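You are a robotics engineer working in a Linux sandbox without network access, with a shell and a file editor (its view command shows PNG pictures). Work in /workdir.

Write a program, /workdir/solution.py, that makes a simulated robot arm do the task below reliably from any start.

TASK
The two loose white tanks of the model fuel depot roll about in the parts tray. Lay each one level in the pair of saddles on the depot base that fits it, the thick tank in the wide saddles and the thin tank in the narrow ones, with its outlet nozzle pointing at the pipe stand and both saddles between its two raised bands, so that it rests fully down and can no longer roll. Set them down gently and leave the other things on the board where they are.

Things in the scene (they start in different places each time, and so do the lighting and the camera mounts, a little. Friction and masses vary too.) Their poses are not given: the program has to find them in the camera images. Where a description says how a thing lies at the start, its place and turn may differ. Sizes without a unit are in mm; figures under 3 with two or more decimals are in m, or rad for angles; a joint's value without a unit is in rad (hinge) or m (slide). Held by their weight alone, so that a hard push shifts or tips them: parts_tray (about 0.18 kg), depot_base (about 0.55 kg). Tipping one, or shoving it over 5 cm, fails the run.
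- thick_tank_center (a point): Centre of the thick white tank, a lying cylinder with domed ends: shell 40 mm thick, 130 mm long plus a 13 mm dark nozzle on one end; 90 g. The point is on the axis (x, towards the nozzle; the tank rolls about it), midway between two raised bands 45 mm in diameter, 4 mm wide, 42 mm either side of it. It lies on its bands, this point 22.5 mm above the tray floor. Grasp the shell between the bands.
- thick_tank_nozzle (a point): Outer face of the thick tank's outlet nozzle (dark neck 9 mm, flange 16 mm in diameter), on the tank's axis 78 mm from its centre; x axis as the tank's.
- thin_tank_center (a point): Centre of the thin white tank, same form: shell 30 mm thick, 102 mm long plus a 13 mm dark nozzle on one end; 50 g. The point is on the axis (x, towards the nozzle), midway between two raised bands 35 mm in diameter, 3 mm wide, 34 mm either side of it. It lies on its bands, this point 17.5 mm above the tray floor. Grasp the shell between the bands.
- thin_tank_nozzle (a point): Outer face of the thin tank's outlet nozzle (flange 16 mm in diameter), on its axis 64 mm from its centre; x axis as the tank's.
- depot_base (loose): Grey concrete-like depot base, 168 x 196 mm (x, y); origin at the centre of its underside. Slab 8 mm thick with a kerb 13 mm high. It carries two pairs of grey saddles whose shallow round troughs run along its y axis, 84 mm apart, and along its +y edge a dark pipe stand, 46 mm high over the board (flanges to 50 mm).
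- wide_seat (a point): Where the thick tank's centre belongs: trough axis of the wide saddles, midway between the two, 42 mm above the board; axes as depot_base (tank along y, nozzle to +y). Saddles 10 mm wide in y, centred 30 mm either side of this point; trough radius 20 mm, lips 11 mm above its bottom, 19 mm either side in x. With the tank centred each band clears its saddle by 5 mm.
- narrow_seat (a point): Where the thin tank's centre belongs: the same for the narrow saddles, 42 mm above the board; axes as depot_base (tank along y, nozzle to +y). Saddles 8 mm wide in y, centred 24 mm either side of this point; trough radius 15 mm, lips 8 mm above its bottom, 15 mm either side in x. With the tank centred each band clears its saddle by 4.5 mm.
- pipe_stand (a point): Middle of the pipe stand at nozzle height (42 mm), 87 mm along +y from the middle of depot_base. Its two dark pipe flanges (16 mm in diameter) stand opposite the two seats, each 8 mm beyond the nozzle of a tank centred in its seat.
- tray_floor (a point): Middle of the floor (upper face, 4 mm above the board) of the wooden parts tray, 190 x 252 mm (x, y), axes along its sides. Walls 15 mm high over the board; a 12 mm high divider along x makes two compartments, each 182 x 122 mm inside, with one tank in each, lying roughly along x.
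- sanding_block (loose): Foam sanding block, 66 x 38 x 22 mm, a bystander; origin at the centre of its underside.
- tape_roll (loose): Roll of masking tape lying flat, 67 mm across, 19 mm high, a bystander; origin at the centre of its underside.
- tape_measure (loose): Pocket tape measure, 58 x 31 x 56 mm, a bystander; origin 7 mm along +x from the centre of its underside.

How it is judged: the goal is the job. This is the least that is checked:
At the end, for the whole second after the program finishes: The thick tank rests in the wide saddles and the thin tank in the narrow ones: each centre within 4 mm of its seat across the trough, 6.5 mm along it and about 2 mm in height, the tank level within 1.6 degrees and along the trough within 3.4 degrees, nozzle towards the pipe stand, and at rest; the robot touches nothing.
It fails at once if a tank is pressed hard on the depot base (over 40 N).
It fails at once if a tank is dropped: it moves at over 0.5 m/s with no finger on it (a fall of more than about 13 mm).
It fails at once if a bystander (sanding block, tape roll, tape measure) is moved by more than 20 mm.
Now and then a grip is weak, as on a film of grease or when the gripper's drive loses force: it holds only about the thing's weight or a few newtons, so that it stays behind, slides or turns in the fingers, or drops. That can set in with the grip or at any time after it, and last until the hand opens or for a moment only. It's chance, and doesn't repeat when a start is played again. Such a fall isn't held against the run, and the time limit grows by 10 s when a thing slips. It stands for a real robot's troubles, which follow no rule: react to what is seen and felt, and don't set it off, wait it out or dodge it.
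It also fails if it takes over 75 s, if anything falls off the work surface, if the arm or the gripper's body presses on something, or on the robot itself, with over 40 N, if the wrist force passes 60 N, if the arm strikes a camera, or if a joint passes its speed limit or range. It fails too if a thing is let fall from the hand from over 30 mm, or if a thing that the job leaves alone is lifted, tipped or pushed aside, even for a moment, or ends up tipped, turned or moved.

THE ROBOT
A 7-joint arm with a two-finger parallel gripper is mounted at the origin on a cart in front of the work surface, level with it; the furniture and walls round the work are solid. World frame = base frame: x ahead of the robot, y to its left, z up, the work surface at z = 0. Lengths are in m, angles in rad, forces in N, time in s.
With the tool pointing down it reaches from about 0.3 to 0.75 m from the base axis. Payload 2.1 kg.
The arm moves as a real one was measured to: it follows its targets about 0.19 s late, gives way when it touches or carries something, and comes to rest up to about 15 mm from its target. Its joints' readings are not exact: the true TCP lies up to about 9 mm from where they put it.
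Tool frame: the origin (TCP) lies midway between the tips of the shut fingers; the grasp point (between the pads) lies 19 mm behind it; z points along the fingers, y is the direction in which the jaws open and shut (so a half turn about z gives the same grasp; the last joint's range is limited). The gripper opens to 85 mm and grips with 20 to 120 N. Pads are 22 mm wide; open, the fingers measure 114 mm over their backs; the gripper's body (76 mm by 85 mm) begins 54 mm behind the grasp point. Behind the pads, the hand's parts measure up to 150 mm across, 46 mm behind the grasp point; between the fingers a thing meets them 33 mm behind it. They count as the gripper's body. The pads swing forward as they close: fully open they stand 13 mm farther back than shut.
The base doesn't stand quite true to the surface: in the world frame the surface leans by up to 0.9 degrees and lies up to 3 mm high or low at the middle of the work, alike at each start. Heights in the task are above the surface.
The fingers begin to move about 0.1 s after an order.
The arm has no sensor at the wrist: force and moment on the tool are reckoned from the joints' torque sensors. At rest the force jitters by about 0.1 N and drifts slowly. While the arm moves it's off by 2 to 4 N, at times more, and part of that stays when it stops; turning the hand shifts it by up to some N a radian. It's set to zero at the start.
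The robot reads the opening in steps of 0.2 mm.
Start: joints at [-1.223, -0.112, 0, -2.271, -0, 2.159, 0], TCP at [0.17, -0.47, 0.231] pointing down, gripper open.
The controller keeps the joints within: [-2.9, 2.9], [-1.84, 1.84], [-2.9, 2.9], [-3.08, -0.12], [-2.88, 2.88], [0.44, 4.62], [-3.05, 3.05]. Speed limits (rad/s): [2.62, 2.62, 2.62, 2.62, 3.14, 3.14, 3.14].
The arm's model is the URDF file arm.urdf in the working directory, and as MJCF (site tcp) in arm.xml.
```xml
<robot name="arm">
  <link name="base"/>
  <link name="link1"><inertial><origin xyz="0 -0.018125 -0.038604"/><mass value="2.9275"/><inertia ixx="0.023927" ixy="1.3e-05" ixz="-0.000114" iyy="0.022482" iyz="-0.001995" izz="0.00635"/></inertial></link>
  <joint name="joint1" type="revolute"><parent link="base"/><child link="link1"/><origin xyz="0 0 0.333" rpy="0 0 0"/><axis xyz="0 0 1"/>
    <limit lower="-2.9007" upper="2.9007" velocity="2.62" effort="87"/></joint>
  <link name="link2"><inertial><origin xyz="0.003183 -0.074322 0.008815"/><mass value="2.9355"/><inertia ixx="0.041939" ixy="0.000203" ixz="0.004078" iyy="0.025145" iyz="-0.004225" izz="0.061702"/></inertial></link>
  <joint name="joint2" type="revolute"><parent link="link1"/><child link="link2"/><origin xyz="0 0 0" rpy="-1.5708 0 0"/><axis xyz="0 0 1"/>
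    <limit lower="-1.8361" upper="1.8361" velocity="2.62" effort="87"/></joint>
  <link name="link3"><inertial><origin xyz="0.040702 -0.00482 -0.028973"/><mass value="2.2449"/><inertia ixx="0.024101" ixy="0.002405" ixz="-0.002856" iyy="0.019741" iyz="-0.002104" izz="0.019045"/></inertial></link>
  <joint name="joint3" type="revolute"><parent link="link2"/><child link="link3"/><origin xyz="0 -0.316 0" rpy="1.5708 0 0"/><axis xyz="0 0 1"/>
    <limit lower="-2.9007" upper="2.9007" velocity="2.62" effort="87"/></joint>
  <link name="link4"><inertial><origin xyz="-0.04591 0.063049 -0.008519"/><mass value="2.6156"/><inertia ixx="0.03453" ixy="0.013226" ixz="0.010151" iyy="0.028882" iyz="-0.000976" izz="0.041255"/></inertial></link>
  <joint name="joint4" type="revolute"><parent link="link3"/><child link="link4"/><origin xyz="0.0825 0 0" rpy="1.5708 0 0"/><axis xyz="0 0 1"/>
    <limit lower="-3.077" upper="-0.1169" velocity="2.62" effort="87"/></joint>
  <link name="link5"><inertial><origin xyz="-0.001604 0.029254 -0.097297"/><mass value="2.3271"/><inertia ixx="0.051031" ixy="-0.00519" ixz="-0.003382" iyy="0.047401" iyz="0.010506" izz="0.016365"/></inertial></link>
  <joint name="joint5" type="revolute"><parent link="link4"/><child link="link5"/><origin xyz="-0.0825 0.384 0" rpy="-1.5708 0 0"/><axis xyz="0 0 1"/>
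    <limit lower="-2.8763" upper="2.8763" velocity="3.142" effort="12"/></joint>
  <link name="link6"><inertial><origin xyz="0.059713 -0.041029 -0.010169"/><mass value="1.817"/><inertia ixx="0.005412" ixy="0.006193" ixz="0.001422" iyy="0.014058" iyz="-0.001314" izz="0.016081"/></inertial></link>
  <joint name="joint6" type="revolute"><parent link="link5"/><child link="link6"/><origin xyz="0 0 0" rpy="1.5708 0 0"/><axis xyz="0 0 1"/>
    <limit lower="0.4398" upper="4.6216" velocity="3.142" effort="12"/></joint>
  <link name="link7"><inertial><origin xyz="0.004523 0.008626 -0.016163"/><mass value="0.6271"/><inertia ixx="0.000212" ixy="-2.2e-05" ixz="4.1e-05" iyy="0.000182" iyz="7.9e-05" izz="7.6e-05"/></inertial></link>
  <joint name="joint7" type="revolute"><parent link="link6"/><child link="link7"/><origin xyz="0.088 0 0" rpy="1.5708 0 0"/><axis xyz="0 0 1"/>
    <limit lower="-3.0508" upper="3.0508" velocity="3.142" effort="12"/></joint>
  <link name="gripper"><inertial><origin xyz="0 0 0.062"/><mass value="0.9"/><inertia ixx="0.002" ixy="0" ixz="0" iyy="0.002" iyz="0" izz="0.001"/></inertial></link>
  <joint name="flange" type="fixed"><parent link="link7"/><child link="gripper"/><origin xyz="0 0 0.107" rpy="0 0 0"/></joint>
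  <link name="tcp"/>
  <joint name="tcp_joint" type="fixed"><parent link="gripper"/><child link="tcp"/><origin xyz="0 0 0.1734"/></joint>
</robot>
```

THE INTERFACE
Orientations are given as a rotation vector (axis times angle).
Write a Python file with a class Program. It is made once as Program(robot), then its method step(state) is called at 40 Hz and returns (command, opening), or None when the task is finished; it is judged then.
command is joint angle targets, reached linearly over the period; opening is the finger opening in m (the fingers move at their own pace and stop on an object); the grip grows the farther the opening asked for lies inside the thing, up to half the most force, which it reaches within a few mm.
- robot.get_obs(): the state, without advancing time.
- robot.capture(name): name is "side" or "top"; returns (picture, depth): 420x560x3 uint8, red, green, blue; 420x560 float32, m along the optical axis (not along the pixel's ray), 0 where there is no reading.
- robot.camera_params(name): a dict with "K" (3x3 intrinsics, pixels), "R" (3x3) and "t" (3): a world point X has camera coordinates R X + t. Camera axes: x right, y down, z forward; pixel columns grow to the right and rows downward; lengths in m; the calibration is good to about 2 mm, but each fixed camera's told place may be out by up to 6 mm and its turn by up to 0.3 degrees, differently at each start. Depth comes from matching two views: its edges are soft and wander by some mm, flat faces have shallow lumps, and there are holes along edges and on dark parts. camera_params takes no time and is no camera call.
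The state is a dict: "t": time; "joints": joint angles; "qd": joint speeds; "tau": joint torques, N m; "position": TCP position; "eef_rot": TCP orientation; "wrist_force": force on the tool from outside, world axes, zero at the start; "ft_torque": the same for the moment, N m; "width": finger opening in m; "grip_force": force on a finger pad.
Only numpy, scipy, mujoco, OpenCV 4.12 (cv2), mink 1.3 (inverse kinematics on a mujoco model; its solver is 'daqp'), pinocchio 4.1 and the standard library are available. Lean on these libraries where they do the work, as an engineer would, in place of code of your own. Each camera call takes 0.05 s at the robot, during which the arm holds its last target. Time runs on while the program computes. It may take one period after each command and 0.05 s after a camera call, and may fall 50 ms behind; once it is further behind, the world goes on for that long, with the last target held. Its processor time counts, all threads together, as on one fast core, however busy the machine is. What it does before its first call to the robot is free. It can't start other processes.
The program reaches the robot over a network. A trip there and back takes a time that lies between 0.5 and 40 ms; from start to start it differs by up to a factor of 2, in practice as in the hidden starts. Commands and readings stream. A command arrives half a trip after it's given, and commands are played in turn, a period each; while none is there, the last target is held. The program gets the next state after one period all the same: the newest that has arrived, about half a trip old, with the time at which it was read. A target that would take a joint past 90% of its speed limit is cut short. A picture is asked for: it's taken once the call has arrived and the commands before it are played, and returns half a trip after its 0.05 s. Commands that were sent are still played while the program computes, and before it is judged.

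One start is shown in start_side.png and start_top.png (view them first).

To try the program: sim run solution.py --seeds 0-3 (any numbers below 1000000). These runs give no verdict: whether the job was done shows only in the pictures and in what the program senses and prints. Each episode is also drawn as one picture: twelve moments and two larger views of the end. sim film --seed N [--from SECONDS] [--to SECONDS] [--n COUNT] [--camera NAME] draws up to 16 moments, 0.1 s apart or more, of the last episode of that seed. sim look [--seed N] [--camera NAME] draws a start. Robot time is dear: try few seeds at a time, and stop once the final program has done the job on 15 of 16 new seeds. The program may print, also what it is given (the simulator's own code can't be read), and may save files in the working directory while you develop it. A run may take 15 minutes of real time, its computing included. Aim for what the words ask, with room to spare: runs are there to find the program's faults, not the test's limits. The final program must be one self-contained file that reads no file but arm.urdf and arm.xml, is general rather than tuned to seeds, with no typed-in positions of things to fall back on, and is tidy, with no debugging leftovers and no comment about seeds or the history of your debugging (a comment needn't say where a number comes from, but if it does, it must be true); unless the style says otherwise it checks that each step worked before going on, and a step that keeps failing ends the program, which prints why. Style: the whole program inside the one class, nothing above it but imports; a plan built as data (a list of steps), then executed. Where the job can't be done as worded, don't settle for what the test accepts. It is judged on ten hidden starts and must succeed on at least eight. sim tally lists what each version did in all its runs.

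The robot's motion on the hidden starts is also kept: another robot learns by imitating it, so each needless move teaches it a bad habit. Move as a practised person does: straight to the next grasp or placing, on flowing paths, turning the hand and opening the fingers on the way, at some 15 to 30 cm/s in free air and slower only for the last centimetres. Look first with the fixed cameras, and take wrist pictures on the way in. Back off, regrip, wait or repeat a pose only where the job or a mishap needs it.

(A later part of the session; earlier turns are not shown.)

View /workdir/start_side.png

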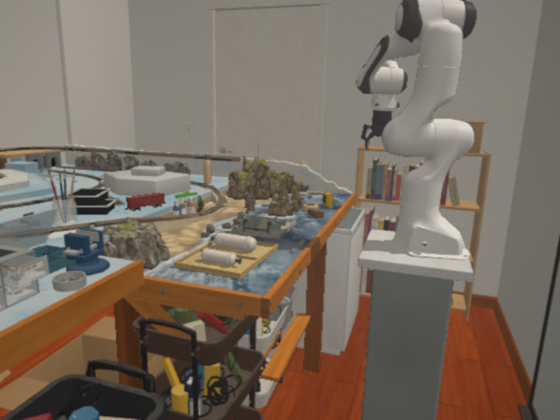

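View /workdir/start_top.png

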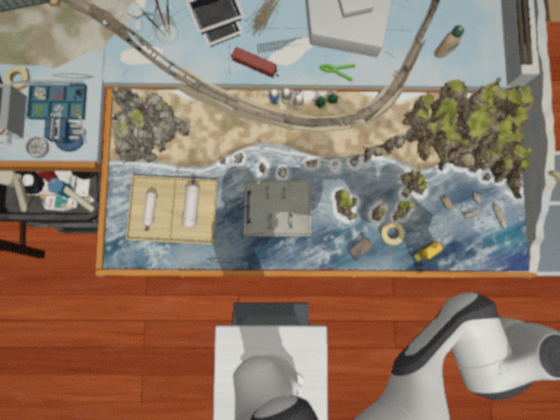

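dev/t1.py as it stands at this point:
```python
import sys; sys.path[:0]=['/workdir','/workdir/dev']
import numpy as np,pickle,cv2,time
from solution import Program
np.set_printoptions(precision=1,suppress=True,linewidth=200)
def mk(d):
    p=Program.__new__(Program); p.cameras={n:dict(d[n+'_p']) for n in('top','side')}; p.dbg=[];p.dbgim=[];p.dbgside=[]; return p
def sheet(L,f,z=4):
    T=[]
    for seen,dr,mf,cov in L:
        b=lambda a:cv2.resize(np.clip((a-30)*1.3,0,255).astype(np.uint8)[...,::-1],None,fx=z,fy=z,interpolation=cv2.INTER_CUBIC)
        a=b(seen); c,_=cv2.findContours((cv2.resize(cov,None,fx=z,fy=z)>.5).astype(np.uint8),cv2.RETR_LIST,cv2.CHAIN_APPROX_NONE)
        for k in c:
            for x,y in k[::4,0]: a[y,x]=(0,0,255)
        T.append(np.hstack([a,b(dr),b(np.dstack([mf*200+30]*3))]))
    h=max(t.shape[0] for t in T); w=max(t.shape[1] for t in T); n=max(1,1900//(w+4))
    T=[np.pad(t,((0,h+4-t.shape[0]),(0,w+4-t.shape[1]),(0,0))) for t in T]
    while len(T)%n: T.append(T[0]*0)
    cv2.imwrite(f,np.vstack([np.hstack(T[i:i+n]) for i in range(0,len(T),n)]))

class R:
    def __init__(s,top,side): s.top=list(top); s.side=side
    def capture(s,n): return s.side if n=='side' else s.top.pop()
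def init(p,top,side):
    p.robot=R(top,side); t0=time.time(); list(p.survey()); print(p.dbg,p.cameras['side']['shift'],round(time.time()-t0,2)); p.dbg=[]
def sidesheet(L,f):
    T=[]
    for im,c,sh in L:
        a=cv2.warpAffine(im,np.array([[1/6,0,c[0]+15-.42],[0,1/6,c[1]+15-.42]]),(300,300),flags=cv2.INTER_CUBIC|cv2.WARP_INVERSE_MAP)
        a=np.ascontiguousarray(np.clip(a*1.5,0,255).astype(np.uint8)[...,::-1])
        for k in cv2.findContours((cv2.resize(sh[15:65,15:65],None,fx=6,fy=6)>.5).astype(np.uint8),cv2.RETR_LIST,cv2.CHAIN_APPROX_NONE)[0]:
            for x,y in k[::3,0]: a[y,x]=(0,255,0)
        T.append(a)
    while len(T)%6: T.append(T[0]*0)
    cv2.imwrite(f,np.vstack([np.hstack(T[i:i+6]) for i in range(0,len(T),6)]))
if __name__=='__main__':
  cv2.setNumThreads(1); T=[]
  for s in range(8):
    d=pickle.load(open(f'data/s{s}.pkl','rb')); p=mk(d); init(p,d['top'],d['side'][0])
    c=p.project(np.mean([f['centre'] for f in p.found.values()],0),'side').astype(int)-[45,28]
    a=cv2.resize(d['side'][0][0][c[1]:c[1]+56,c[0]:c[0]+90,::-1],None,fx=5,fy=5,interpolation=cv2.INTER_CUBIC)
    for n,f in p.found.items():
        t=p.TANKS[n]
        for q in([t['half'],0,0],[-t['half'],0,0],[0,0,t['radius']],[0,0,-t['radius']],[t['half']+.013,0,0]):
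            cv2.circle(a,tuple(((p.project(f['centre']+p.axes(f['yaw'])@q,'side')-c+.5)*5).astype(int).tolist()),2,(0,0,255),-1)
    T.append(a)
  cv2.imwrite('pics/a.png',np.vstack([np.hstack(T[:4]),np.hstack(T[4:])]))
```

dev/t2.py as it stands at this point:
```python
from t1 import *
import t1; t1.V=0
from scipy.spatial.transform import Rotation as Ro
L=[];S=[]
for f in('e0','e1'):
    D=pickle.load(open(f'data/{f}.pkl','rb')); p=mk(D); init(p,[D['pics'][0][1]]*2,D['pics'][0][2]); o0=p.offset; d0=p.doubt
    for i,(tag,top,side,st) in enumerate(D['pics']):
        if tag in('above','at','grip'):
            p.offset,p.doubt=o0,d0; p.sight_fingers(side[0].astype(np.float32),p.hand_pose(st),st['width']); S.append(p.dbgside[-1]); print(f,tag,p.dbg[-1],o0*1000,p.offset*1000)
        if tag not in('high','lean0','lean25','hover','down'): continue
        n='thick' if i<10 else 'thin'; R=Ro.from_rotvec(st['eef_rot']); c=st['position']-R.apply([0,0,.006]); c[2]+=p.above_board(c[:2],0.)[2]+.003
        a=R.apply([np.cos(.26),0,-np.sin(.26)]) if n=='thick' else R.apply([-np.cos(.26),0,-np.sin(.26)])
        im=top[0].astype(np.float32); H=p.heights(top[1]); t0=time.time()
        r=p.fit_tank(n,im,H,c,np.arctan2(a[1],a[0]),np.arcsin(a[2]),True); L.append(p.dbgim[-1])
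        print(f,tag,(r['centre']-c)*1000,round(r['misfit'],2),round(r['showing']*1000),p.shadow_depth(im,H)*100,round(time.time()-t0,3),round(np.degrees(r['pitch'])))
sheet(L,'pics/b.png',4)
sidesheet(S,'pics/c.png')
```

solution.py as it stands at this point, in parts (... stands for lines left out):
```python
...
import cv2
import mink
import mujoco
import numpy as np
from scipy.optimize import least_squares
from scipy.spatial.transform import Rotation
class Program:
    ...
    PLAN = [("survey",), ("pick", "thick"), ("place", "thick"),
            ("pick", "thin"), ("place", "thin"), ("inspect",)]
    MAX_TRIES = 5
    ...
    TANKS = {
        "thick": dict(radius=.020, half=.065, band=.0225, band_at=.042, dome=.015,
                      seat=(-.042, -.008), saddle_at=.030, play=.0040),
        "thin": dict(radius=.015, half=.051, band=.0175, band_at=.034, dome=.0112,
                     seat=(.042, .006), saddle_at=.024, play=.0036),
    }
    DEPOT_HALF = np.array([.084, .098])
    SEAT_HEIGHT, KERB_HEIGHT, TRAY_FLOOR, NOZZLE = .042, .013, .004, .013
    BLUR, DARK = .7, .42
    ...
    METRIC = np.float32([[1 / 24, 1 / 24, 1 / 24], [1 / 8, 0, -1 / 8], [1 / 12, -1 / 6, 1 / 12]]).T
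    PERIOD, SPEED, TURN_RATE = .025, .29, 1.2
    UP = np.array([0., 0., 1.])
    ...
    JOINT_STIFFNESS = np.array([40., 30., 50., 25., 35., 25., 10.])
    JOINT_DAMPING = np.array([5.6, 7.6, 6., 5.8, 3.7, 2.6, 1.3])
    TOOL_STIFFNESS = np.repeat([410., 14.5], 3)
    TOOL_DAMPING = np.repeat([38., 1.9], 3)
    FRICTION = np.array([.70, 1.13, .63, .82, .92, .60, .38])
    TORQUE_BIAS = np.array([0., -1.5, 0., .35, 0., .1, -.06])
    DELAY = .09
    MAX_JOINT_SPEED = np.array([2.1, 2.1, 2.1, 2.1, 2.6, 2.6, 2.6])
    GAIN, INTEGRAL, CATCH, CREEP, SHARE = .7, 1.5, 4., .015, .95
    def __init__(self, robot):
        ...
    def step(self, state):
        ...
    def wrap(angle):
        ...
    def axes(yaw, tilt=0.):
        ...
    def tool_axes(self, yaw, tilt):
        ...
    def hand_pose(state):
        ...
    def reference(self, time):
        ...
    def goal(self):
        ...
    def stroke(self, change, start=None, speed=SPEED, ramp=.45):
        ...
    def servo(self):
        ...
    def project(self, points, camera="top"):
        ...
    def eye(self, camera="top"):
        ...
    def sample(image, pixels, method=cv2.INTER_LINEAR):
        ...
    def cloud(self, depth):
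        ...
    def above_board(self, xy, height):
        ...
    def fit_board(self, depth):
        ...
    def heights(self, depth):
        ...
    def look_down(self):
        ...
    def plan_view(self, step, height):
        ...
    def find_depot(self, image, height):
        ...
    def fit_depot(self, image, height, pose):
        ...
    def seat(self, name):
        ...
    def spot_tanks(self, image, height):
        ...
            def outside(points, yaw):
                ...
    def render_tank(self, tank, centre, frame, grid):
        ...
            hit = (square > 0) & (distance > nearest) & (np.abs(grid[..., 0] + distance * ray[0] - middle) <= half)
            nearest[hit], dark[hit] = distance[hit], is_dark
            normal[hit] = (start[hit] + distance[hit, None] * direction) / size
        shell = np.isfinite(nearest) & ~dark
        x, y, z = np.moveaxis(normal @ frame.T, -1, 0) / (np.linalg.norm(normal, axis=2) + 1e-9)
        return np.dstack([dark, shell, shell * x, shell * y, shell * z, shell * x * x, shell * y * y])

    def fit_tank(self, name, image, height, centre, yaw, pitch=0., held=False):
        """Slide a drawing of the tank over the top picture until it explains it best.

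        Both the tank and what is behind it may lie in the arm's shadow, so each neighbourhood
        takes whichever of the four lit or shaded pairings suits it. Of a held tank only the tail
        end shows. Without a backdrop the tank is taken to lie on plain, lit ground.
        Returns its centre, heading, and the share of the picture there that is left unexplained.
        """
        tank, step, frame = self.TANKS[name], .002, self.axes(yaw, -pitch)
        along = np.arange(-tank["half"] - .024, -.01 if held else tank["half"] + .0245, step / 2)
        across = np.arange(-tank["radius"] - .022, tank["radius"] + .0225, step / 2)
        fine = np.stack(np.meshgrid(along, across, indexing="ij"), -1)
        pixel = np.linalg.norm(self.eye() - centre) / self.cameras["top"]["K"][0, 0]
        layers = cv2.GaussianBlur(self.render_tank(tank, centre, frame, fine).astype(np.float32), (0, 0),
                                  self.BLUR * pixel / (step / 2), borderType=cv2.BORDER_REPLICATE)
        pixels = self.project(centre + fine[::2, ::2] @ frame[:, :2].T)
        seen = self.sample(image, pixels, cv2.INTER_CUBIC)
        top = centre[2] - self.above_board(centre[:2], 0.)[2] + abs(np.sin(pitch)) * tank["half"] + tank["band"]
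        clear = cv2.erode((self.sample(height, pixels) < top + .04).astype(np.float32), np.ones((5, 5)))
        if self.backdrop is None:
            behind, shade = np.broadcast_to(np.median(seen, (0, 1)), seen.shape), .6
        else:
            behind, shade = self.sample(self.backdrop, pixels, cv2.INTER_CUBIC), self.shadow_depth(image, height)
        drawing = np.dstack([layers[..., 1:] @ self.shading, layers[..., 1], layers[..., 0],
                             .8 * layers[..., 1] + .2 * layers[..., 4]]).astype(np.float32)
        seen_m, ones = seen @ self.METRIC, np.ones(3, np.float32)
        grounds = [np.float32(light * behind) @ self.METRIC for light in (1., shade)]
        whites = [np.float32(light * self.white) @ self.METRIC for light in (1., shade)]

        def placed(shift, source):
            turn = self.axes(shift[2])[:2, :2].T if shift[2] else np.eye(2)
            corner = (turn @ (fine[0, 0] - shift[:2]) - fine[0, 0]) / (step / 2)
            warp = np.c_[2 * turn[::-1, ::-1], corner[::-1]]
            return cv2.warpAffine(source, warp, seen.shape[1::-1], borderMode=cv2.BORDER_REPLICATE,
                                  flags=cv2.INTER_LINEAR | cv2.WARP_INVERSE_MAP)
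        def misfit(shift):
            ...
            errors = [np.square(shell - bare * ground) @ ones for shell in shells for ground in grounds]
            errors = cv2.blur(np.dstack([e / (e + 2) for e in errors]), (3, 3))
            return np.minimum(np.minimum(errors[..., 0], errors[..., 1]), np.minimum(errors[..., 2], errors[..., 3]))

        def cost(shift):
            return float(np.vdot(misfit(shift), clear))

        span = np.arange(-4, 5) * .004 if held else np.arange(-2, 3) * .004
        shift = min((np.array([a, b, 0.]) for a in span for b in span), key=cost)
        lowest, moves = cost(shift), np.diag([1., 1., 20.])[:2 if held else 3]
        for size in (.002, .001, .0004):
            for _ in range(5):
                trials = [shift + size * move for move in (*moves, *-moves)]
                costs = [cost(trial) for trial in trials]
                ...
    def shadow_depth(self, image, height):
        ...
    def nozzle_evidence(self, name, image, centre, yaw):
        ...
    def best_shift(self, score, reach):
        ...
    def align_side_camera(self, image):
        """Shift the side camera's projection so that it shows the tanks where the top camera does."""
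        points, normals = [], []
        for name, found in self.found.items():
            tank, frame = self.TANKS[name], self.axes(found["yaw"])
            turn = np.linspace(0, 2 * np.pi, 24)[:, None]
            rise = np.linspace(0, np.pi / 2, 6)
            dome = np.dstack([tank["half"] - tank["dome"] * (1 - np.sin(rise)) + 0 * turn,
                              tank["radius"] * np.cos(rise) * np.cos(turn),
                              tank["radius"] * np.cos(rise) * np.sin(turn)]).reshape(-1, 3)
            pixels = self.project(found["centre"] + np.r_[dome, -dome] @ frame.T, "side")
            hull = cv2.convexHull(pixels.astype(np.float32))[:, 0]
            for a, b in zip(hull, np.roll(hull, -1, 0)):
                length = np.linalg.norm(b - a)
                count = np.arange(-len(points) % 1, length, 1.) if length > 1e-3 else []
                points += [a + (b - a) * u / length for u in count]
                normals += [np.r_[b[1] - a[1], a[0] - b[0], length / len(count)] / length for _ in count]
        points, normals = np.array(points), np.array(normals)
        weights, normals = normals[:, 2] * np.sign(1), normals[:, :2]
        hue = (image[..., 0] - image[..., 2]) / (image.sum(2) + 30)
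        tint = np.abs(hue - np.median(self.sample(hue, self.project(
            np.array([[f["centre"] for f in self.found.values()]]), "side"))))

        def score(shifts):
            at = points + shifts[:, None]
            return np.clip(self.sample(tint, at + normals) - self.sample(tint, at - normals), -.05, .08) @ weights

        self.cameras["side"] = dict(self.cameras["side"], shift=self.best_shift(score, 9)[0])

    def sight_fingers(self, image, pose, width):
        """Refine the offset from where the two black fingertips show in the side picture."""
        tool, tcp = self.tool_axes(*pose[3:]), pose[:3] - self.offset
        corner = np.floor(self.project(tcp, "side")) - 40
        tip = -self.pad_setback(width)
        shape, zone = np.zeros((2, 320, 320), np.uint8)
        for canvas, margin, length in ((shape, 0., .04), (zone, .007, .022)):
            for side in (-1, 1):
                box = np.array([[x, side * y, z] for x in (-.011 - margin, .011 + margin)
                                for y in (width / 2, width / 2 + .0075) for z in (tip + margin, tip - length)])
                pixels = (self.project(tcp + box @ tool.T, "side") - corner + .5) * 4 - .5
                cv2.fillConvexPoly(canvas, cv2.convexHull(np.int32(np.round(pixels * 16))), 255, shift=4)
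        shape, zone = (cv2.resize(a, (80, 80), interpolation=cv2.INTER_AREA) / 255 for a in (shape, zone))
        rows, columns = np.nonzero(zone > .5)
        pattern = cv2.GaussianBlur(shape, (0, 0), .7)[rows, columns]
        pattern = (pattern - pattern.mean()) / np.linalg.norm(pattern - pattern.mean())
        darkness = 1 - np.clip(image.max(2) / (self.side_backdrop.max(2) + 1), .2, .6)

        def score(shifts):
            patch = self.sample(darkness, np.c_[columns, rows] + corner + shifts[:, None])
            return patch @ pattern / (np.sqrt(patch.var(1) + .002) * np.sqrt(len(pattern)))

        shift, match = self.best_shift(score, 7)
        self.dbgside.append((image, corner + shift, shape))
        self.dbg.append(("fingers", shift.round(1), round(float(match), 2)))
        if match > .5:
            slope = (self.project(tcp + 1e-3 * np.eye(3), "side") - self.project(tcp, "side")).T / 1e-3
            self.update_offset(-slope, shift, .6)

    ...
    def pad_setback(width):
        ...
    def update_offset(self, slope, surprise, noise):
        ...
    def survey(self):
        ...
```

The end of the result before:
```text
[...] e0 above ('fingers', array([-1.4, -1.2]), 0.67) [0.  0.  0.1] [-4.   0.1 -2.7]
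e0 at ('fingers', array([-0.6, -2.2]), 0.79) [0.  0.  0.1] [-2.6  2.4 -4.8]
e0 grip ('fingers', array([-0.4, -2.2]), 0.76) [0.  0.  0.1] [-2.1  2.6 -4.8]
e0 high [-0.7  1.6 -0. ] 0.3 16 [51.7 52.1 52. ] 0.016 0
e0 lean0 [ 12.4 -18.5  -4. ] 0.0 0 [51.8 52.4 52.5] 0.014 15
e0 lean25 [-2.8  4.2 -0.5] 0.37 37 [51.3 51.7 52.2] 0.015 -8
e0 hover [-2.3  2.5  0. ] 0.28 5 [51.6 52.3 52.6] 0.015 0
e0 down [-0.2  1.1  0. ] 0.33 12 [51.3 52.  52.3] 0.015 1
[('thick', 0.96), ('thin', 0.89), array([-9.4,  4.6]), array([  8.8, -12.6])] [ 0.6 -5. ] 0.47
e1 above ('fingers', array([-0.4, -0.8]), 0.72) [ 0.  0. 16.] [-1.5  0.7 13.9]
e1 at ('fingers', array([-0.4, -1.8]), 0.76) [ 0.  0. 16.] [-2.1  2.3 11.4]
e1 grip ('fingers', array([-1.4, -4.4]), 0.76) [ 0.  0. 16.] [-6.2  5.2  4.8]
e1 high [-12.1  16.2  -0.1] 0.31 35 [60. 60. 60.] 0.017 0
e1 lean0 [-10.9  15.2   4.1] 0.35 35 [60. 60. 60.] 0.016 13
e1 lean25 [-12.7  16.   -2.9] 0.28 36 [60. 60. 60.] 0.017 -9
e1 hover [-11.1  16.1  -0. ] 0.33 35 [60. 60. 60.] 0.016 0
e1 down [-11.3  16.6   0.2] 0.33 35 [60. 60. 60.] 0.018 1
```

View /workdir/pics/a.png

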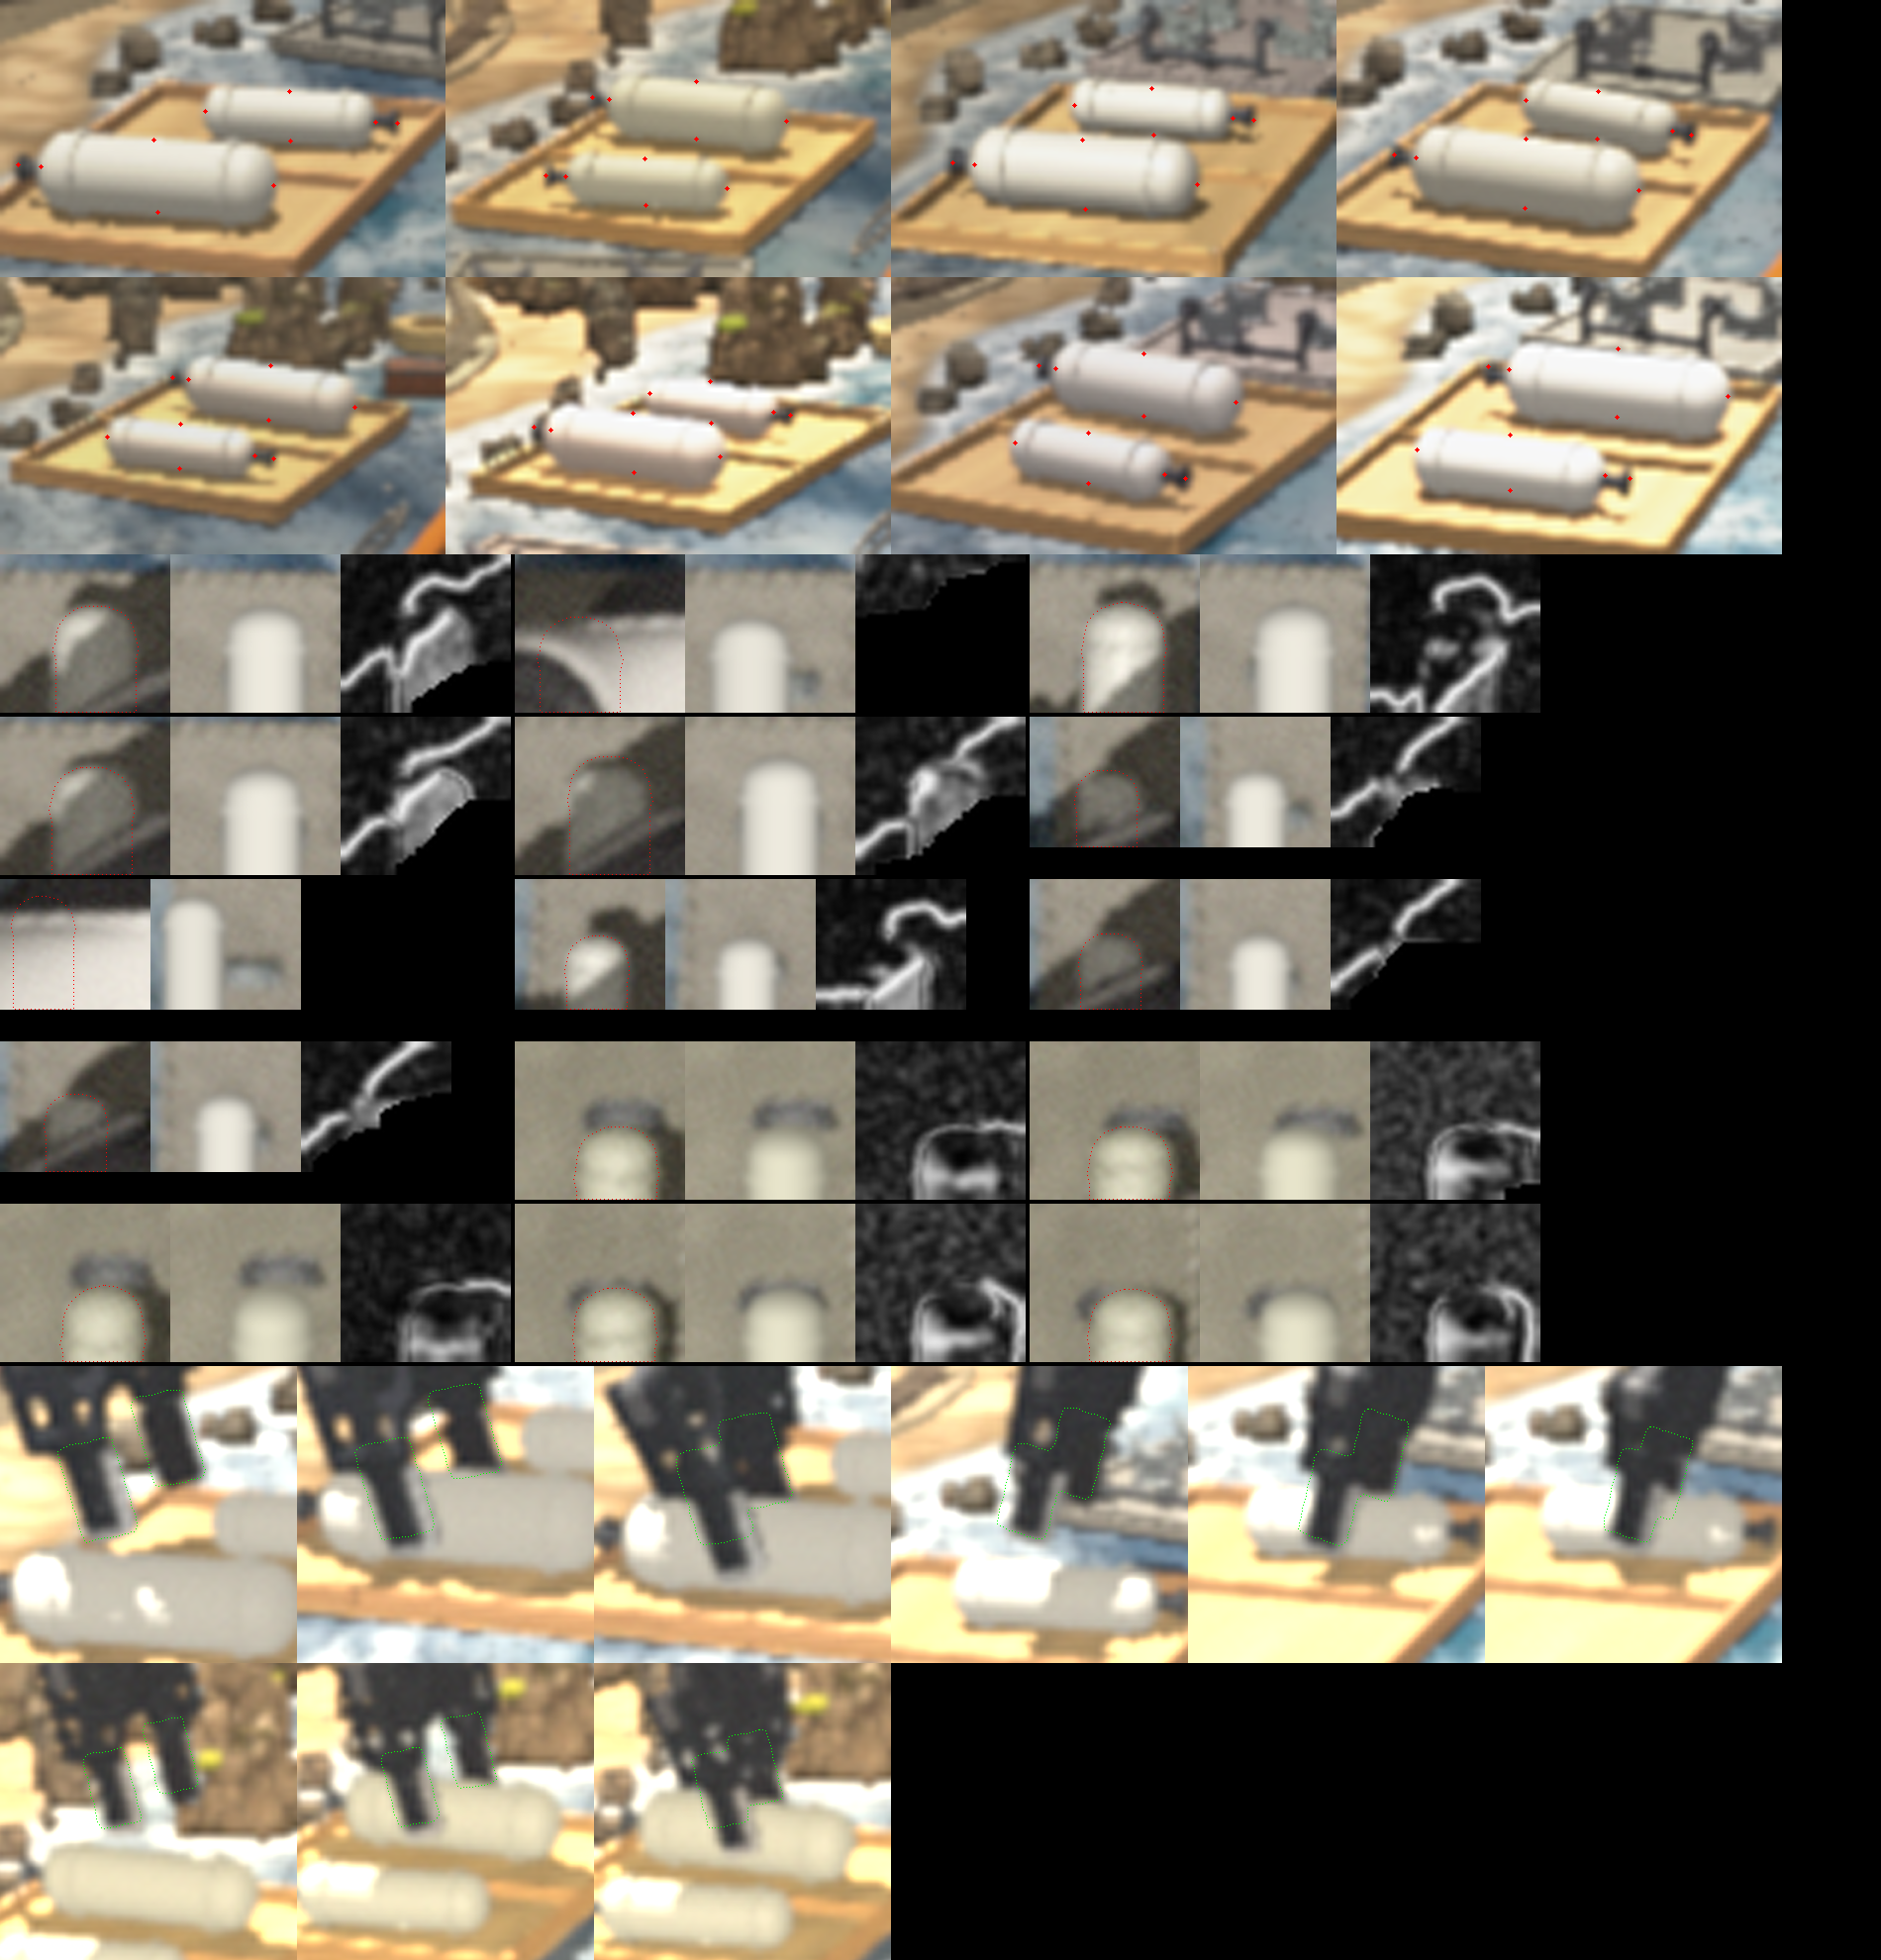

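```bash
cd /workdir; python - <<'E'
s=open('solution.py').read()
s=s.replace('''        along = np.arange(-tank["half"] - .024, -.01 if held else tank["half"] + .0245, step / 2)
        across = np.arange(-tank["radius"] - .022, tank["radius"] + .0225, step / 2)
''','''        length, width = tank["half"] + reach + .016, tank["radius"] + reach + .012
        along = np.arange(-length, -.012 if held else length + step / 4, step / 2)
        across = np.arange(-width, width + step / 4, step / 2)
''').replace(", held=False)",", held=False, reach=.008)")
s=s.replace("span = np.arange(-4, 5) * .004 if held else np.arange(-2, 3) * .004","span = np.arange(-reach, reach + .001, .004)")
s=s.replace('''        clear = cv2.erode((self.sample(height, pixels) < top + .04).astype(np.float32), np.ones((5, 5)))
''','''        over = self.sample(height, pixels) - top
        clear = cv2.erode((over < .04).astype(np.float32), np.ones((5, 5)))
''')
s=s.replace('''        whites = [np.float32(light * self.white) @ self.METRIC for light in (1., shade)]
''','''        dim = (over > -.018) & (clear > 0) & (np.abs(seen.sum(2) / np.sum(shade * self.white) - 1) < .2)
        dim = cv2.erode(dim.astype(np.uint8), np.ones((3, 3))) > 0
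        shaded = np.median(seen[dim], axis=0) if dim.sum() > 8 else shade * self.white
        if self.V: print(shaded, shade*self.white, dim.sum())
        whites = [np.float32(colour) @ self.METRIC for colour in (self.white, shaded)]
''').replace(".8 * layers[..., 1] + .2 * layers[..., 4]",".87 * layers[..., 1] + .15 * layers[..., 4]").replace("    MAX_TRIES","    V=0\n    MAX_TRIES")
a=s.index("        points, normals = [], []"); b=s.index("        self.cameras[\"side\"] = dict(")
s=s[:a]+'''        outlines, nozzles = [], []
        for name, found in self.found.items():
            tank, frame = self.TANKS[name], self.axes(found["yaw"])
            turn, rise = np.meshgrid(np.linspace(0, 2 * np.pi, 24), np.linspace(0, np.pi / 2, 6))
            dome = np.c_[tank["half"] - tank["dome"] * (1 - np.sin(rise.ravel())),
                         tank["radius"] * (np.cos(rise) * np.cos(turn)).ravel(),
                         tank["radius"] * (np.cos(rise) * np.sin(turn)).ravel()]
            pixels = self.project(found["centre"] + np.r_[dome, -dome] @ frame.T, "side")
            hull = cv2.convexHull(pixels.astype(np.float32))[:, 0]
            hull = np.r_[hull, hull[:1]]
            way = np.r_[0, np.cumsum(np.linalg.norm(np.diff(hull, axis=0), axis=1))]
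            outlines.append(np.array([np.interp(np.arange(0, way[-1]), way, c) for c in hull.T]).T)
            nozzles.append(self.project(found["centre"] + frame[:, 0] * (tank["half"] + .010), "side"))
        points = np.concatenate(outlines)
        normals = np.concatenate([np.gradient(outline, axis=0)[:, ::-1] * [.7, -.7] for outline in outlines])
        colour, grey = image @ self.METRIC, cv2.GaussianBlur(image.mean(2), (0, 0), 1.)

        def score(shifts):
            at = points + shifts[:, None]
            edge = np.linalg.norm(self.sample(colour, at + normals) - self.sample(colour, at - normals), axis=2)
            return np.sqrt(edge).mean(1) - self.sample(grey, nozzles + shifts[:, None]).mean(1) / 150

'''+s[b:]
a=s.index("        for canvas, margin, length in"); b=s.index("                pixels = (self.project(tcp + box")
s=s[:a]+'''        near = np.sign((self.eye("side") - tcp) @ tool[:, 1])
        # The camera sees the black back of the near finger and the black pad of the far one.
        faces = ((.0075, near * (width / 2 + np.array([.005, .011]))), (.011, -near * (width / 2 + np.array([0., .002]))))
        for canvas, margin, length in ((shape, 0., .04), (zone, .008, .022)):
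            for half, ys in faces:
                box = np.array([[x, y, z] for x in (-half - margin, half + margin)
                                for y in ys for z in (tip + margin, tip - length)])
'''+s[b:]
open('solution.py','w').write(s)
E
sed -i "s/if tag in('above','at','grip')/if tag in('above',)/; s/np.arcsin(a\[2\]),True)/np.arcsin(a[2]),True,.02)/; s/o0=p.offset;/p.V=1; o0=p.offset;/" dev/t2.py
cat > dev/cat.py <<'E'
import cv2,numpy as np,sys
L=[cv2.imread('pics/%s.png'%n) for n in sys.argv[1]]; w=max(l.shape[1] for l in L)
cv2.imwrite('pics/a.png',np.vstack([np.pad(l,((0,0),(0,w-l.shape[1]),(0,0))) for l in L]))
E
export OMP_NUM_THREADS=1; python dev/t1.py; python dev/t2.py; python dev/cat.py abc
```

View /workdir/pics/a.png

```text
[('thick', 0.96), ('thin', 0.91), array([  6.1, -12. ]), array([-11. ,   2.5])] [1.8 3.6] 0.46
[('thick', 0.96), ('thin', 0.92), array([-9.6,  3.6]), array([  9.4, -12.4])] [ 0.8 -5. ] 0.45
[('thick', 0.96), ('thin', 0.9), array([  0.9, -11.9]), array([-13.8,   6.3])] [-0.4  1.8] 0.46
[('thick', 0.96), ('thin', 0.93), array([  8.1, -13. ]), array([  8.3, -11.8])] [-1. -1.] 0.44
[('thick', 0.96), ('thin', 0.91), array([-13.3,   5.8]), array([  4.7, -13.3])] [-2.4  1.2] 0.44
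[('thick', 0.96), ('thin', 0.93), array([-13. ,   5.5]), array([  7.7, -13.3])] [ 0.2 -3.4] 0.45
[('thick', 0.93), ('thin', 0.9), array([-9.8,  4.1]), array([  6.2, -11.5])] [-0.4 -1.8] 0.46
[('thick', 0.99), ('thin', 0.94), array([  7.7, -11.5]), array([-12.2,   8.8])] [-0.4 -2.4] 0.44
[('thick', 0.98), ('thin', 0.87), array([  6. , -11.4]), array([-10.9,   3.9])] [1.8 3.6] 0.45
e0 above ('fingers', array([-0.4, -0.4]), 0.78) [0.  0.  0.1] [-1.1  0.1 -0.7]
[122.6 120.3 113. ] [112.7 112.1 108.3] 86
e0 high [-3.8  1.4 -0. ] 0.2 40 [52.7 53.1 53.6] 0.025 0
[110.5 109.8 105.9] [110.5 109.8 105.9] 0
e0 lean0 [10.8  4.7  1.6] 0.11 0 [51.7 52.  52.4] 0.027 13
[114.8 113.1 109.2] [114.8 113.1 109.2] 5
e0 lean25 [-4.4  0.4  0.1] 0.28 52 [53.7 53.5 54.1] 0.025 -8
[122.5 120.3 113.6] [111.1 110.  106.9] 71
e0 hover [-5.   0.4 -0. ] 0.22 31 [52.  52.1 52.9] 0.027 0
[121.7 119.7 112.5] [112.1 111.5 108.1] 83
e0 down [-3.6  0.3 -0. ] 0.22 29 [52.4 52.8 53.5] 0.025 1
e0 above ('fingers', array([-0.6, -1.6]), 0.77) [0.  0.  0.1] [-2.2  1.4 -3.5]
[110.4 110.1 105.1] [110.4 110.1 105.1] 0
e0 high [-1.3  1.7 -0. ] 0.27 15 [51.7 52.1 52. ] 0.023 0
[110.6 110.7 106. ] [110.6 110.7 106. ] 0
e0 lean0 [  7.6 -21.4  -5.1] 0.0 0 [51.8 52.4 52.5] 0.02 15
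[122.7 120.9 114.1] [109.7 109.1 105.4] 9
e0 lean25 [-2.8  4.2 -0.5] 0.25 35 [51.3 51.7 52.2] 0.021 -8
[110.3 110.4 106.2] [110.3 110.4 106.2] 0
e0 hover [-1.5  2.8  0. ] 0.25 5 [51.6 52.3 52.6] 0.021 0
[109.5 109.9 105.7] [109.5 109.9 105.7] 8
e0 down [-0.3  1.5  0. ] 0.29 12 [51.3 52.  52.3] 0.022 1
[('thick', 0.96), ('thin', 0.89), array([-9.4,  3.7]), array([  8.8, -12.6])] [ 0.8 -5. ] 0.46
e1 above ('fingers', array([-0.4, -1.4]), 0.82) [ 0.  0. 16.] [-1.8  1.5 12.4]
[125.  123.6 111.8] [125.  123.6 111.8] 0
e1 high [-12.1  16.2  -0.1] 0.3 33 [60. 60. 60.] 0.027 0
[125.  123.6 111.8] [125.  123.6 111.8] 0
e1 lean0 [-10.9  15.2   4.1] 0.34 33 [60. 60. 60.] 0.026 13
[125.  123.6 111.8] [125.  123.6 111.8] 0
e1 lean25 [-12.7  16.   -2.9] 0.28 34 [60. 60. 60.] 0.027 -9
[125.  123.6 111.8] [125.  123.6 111.8] 0
e1 hover [-11.1  16.1  -0. ] 0.33 33 [60. 60. 60.] 0.025 0
[125.  123.6 111.8] [125.  123.6 111.8] 0
e1 down [-11.3  16.6   0.2] 0.32 33 [60. 60. 60.] 0.027 1
```

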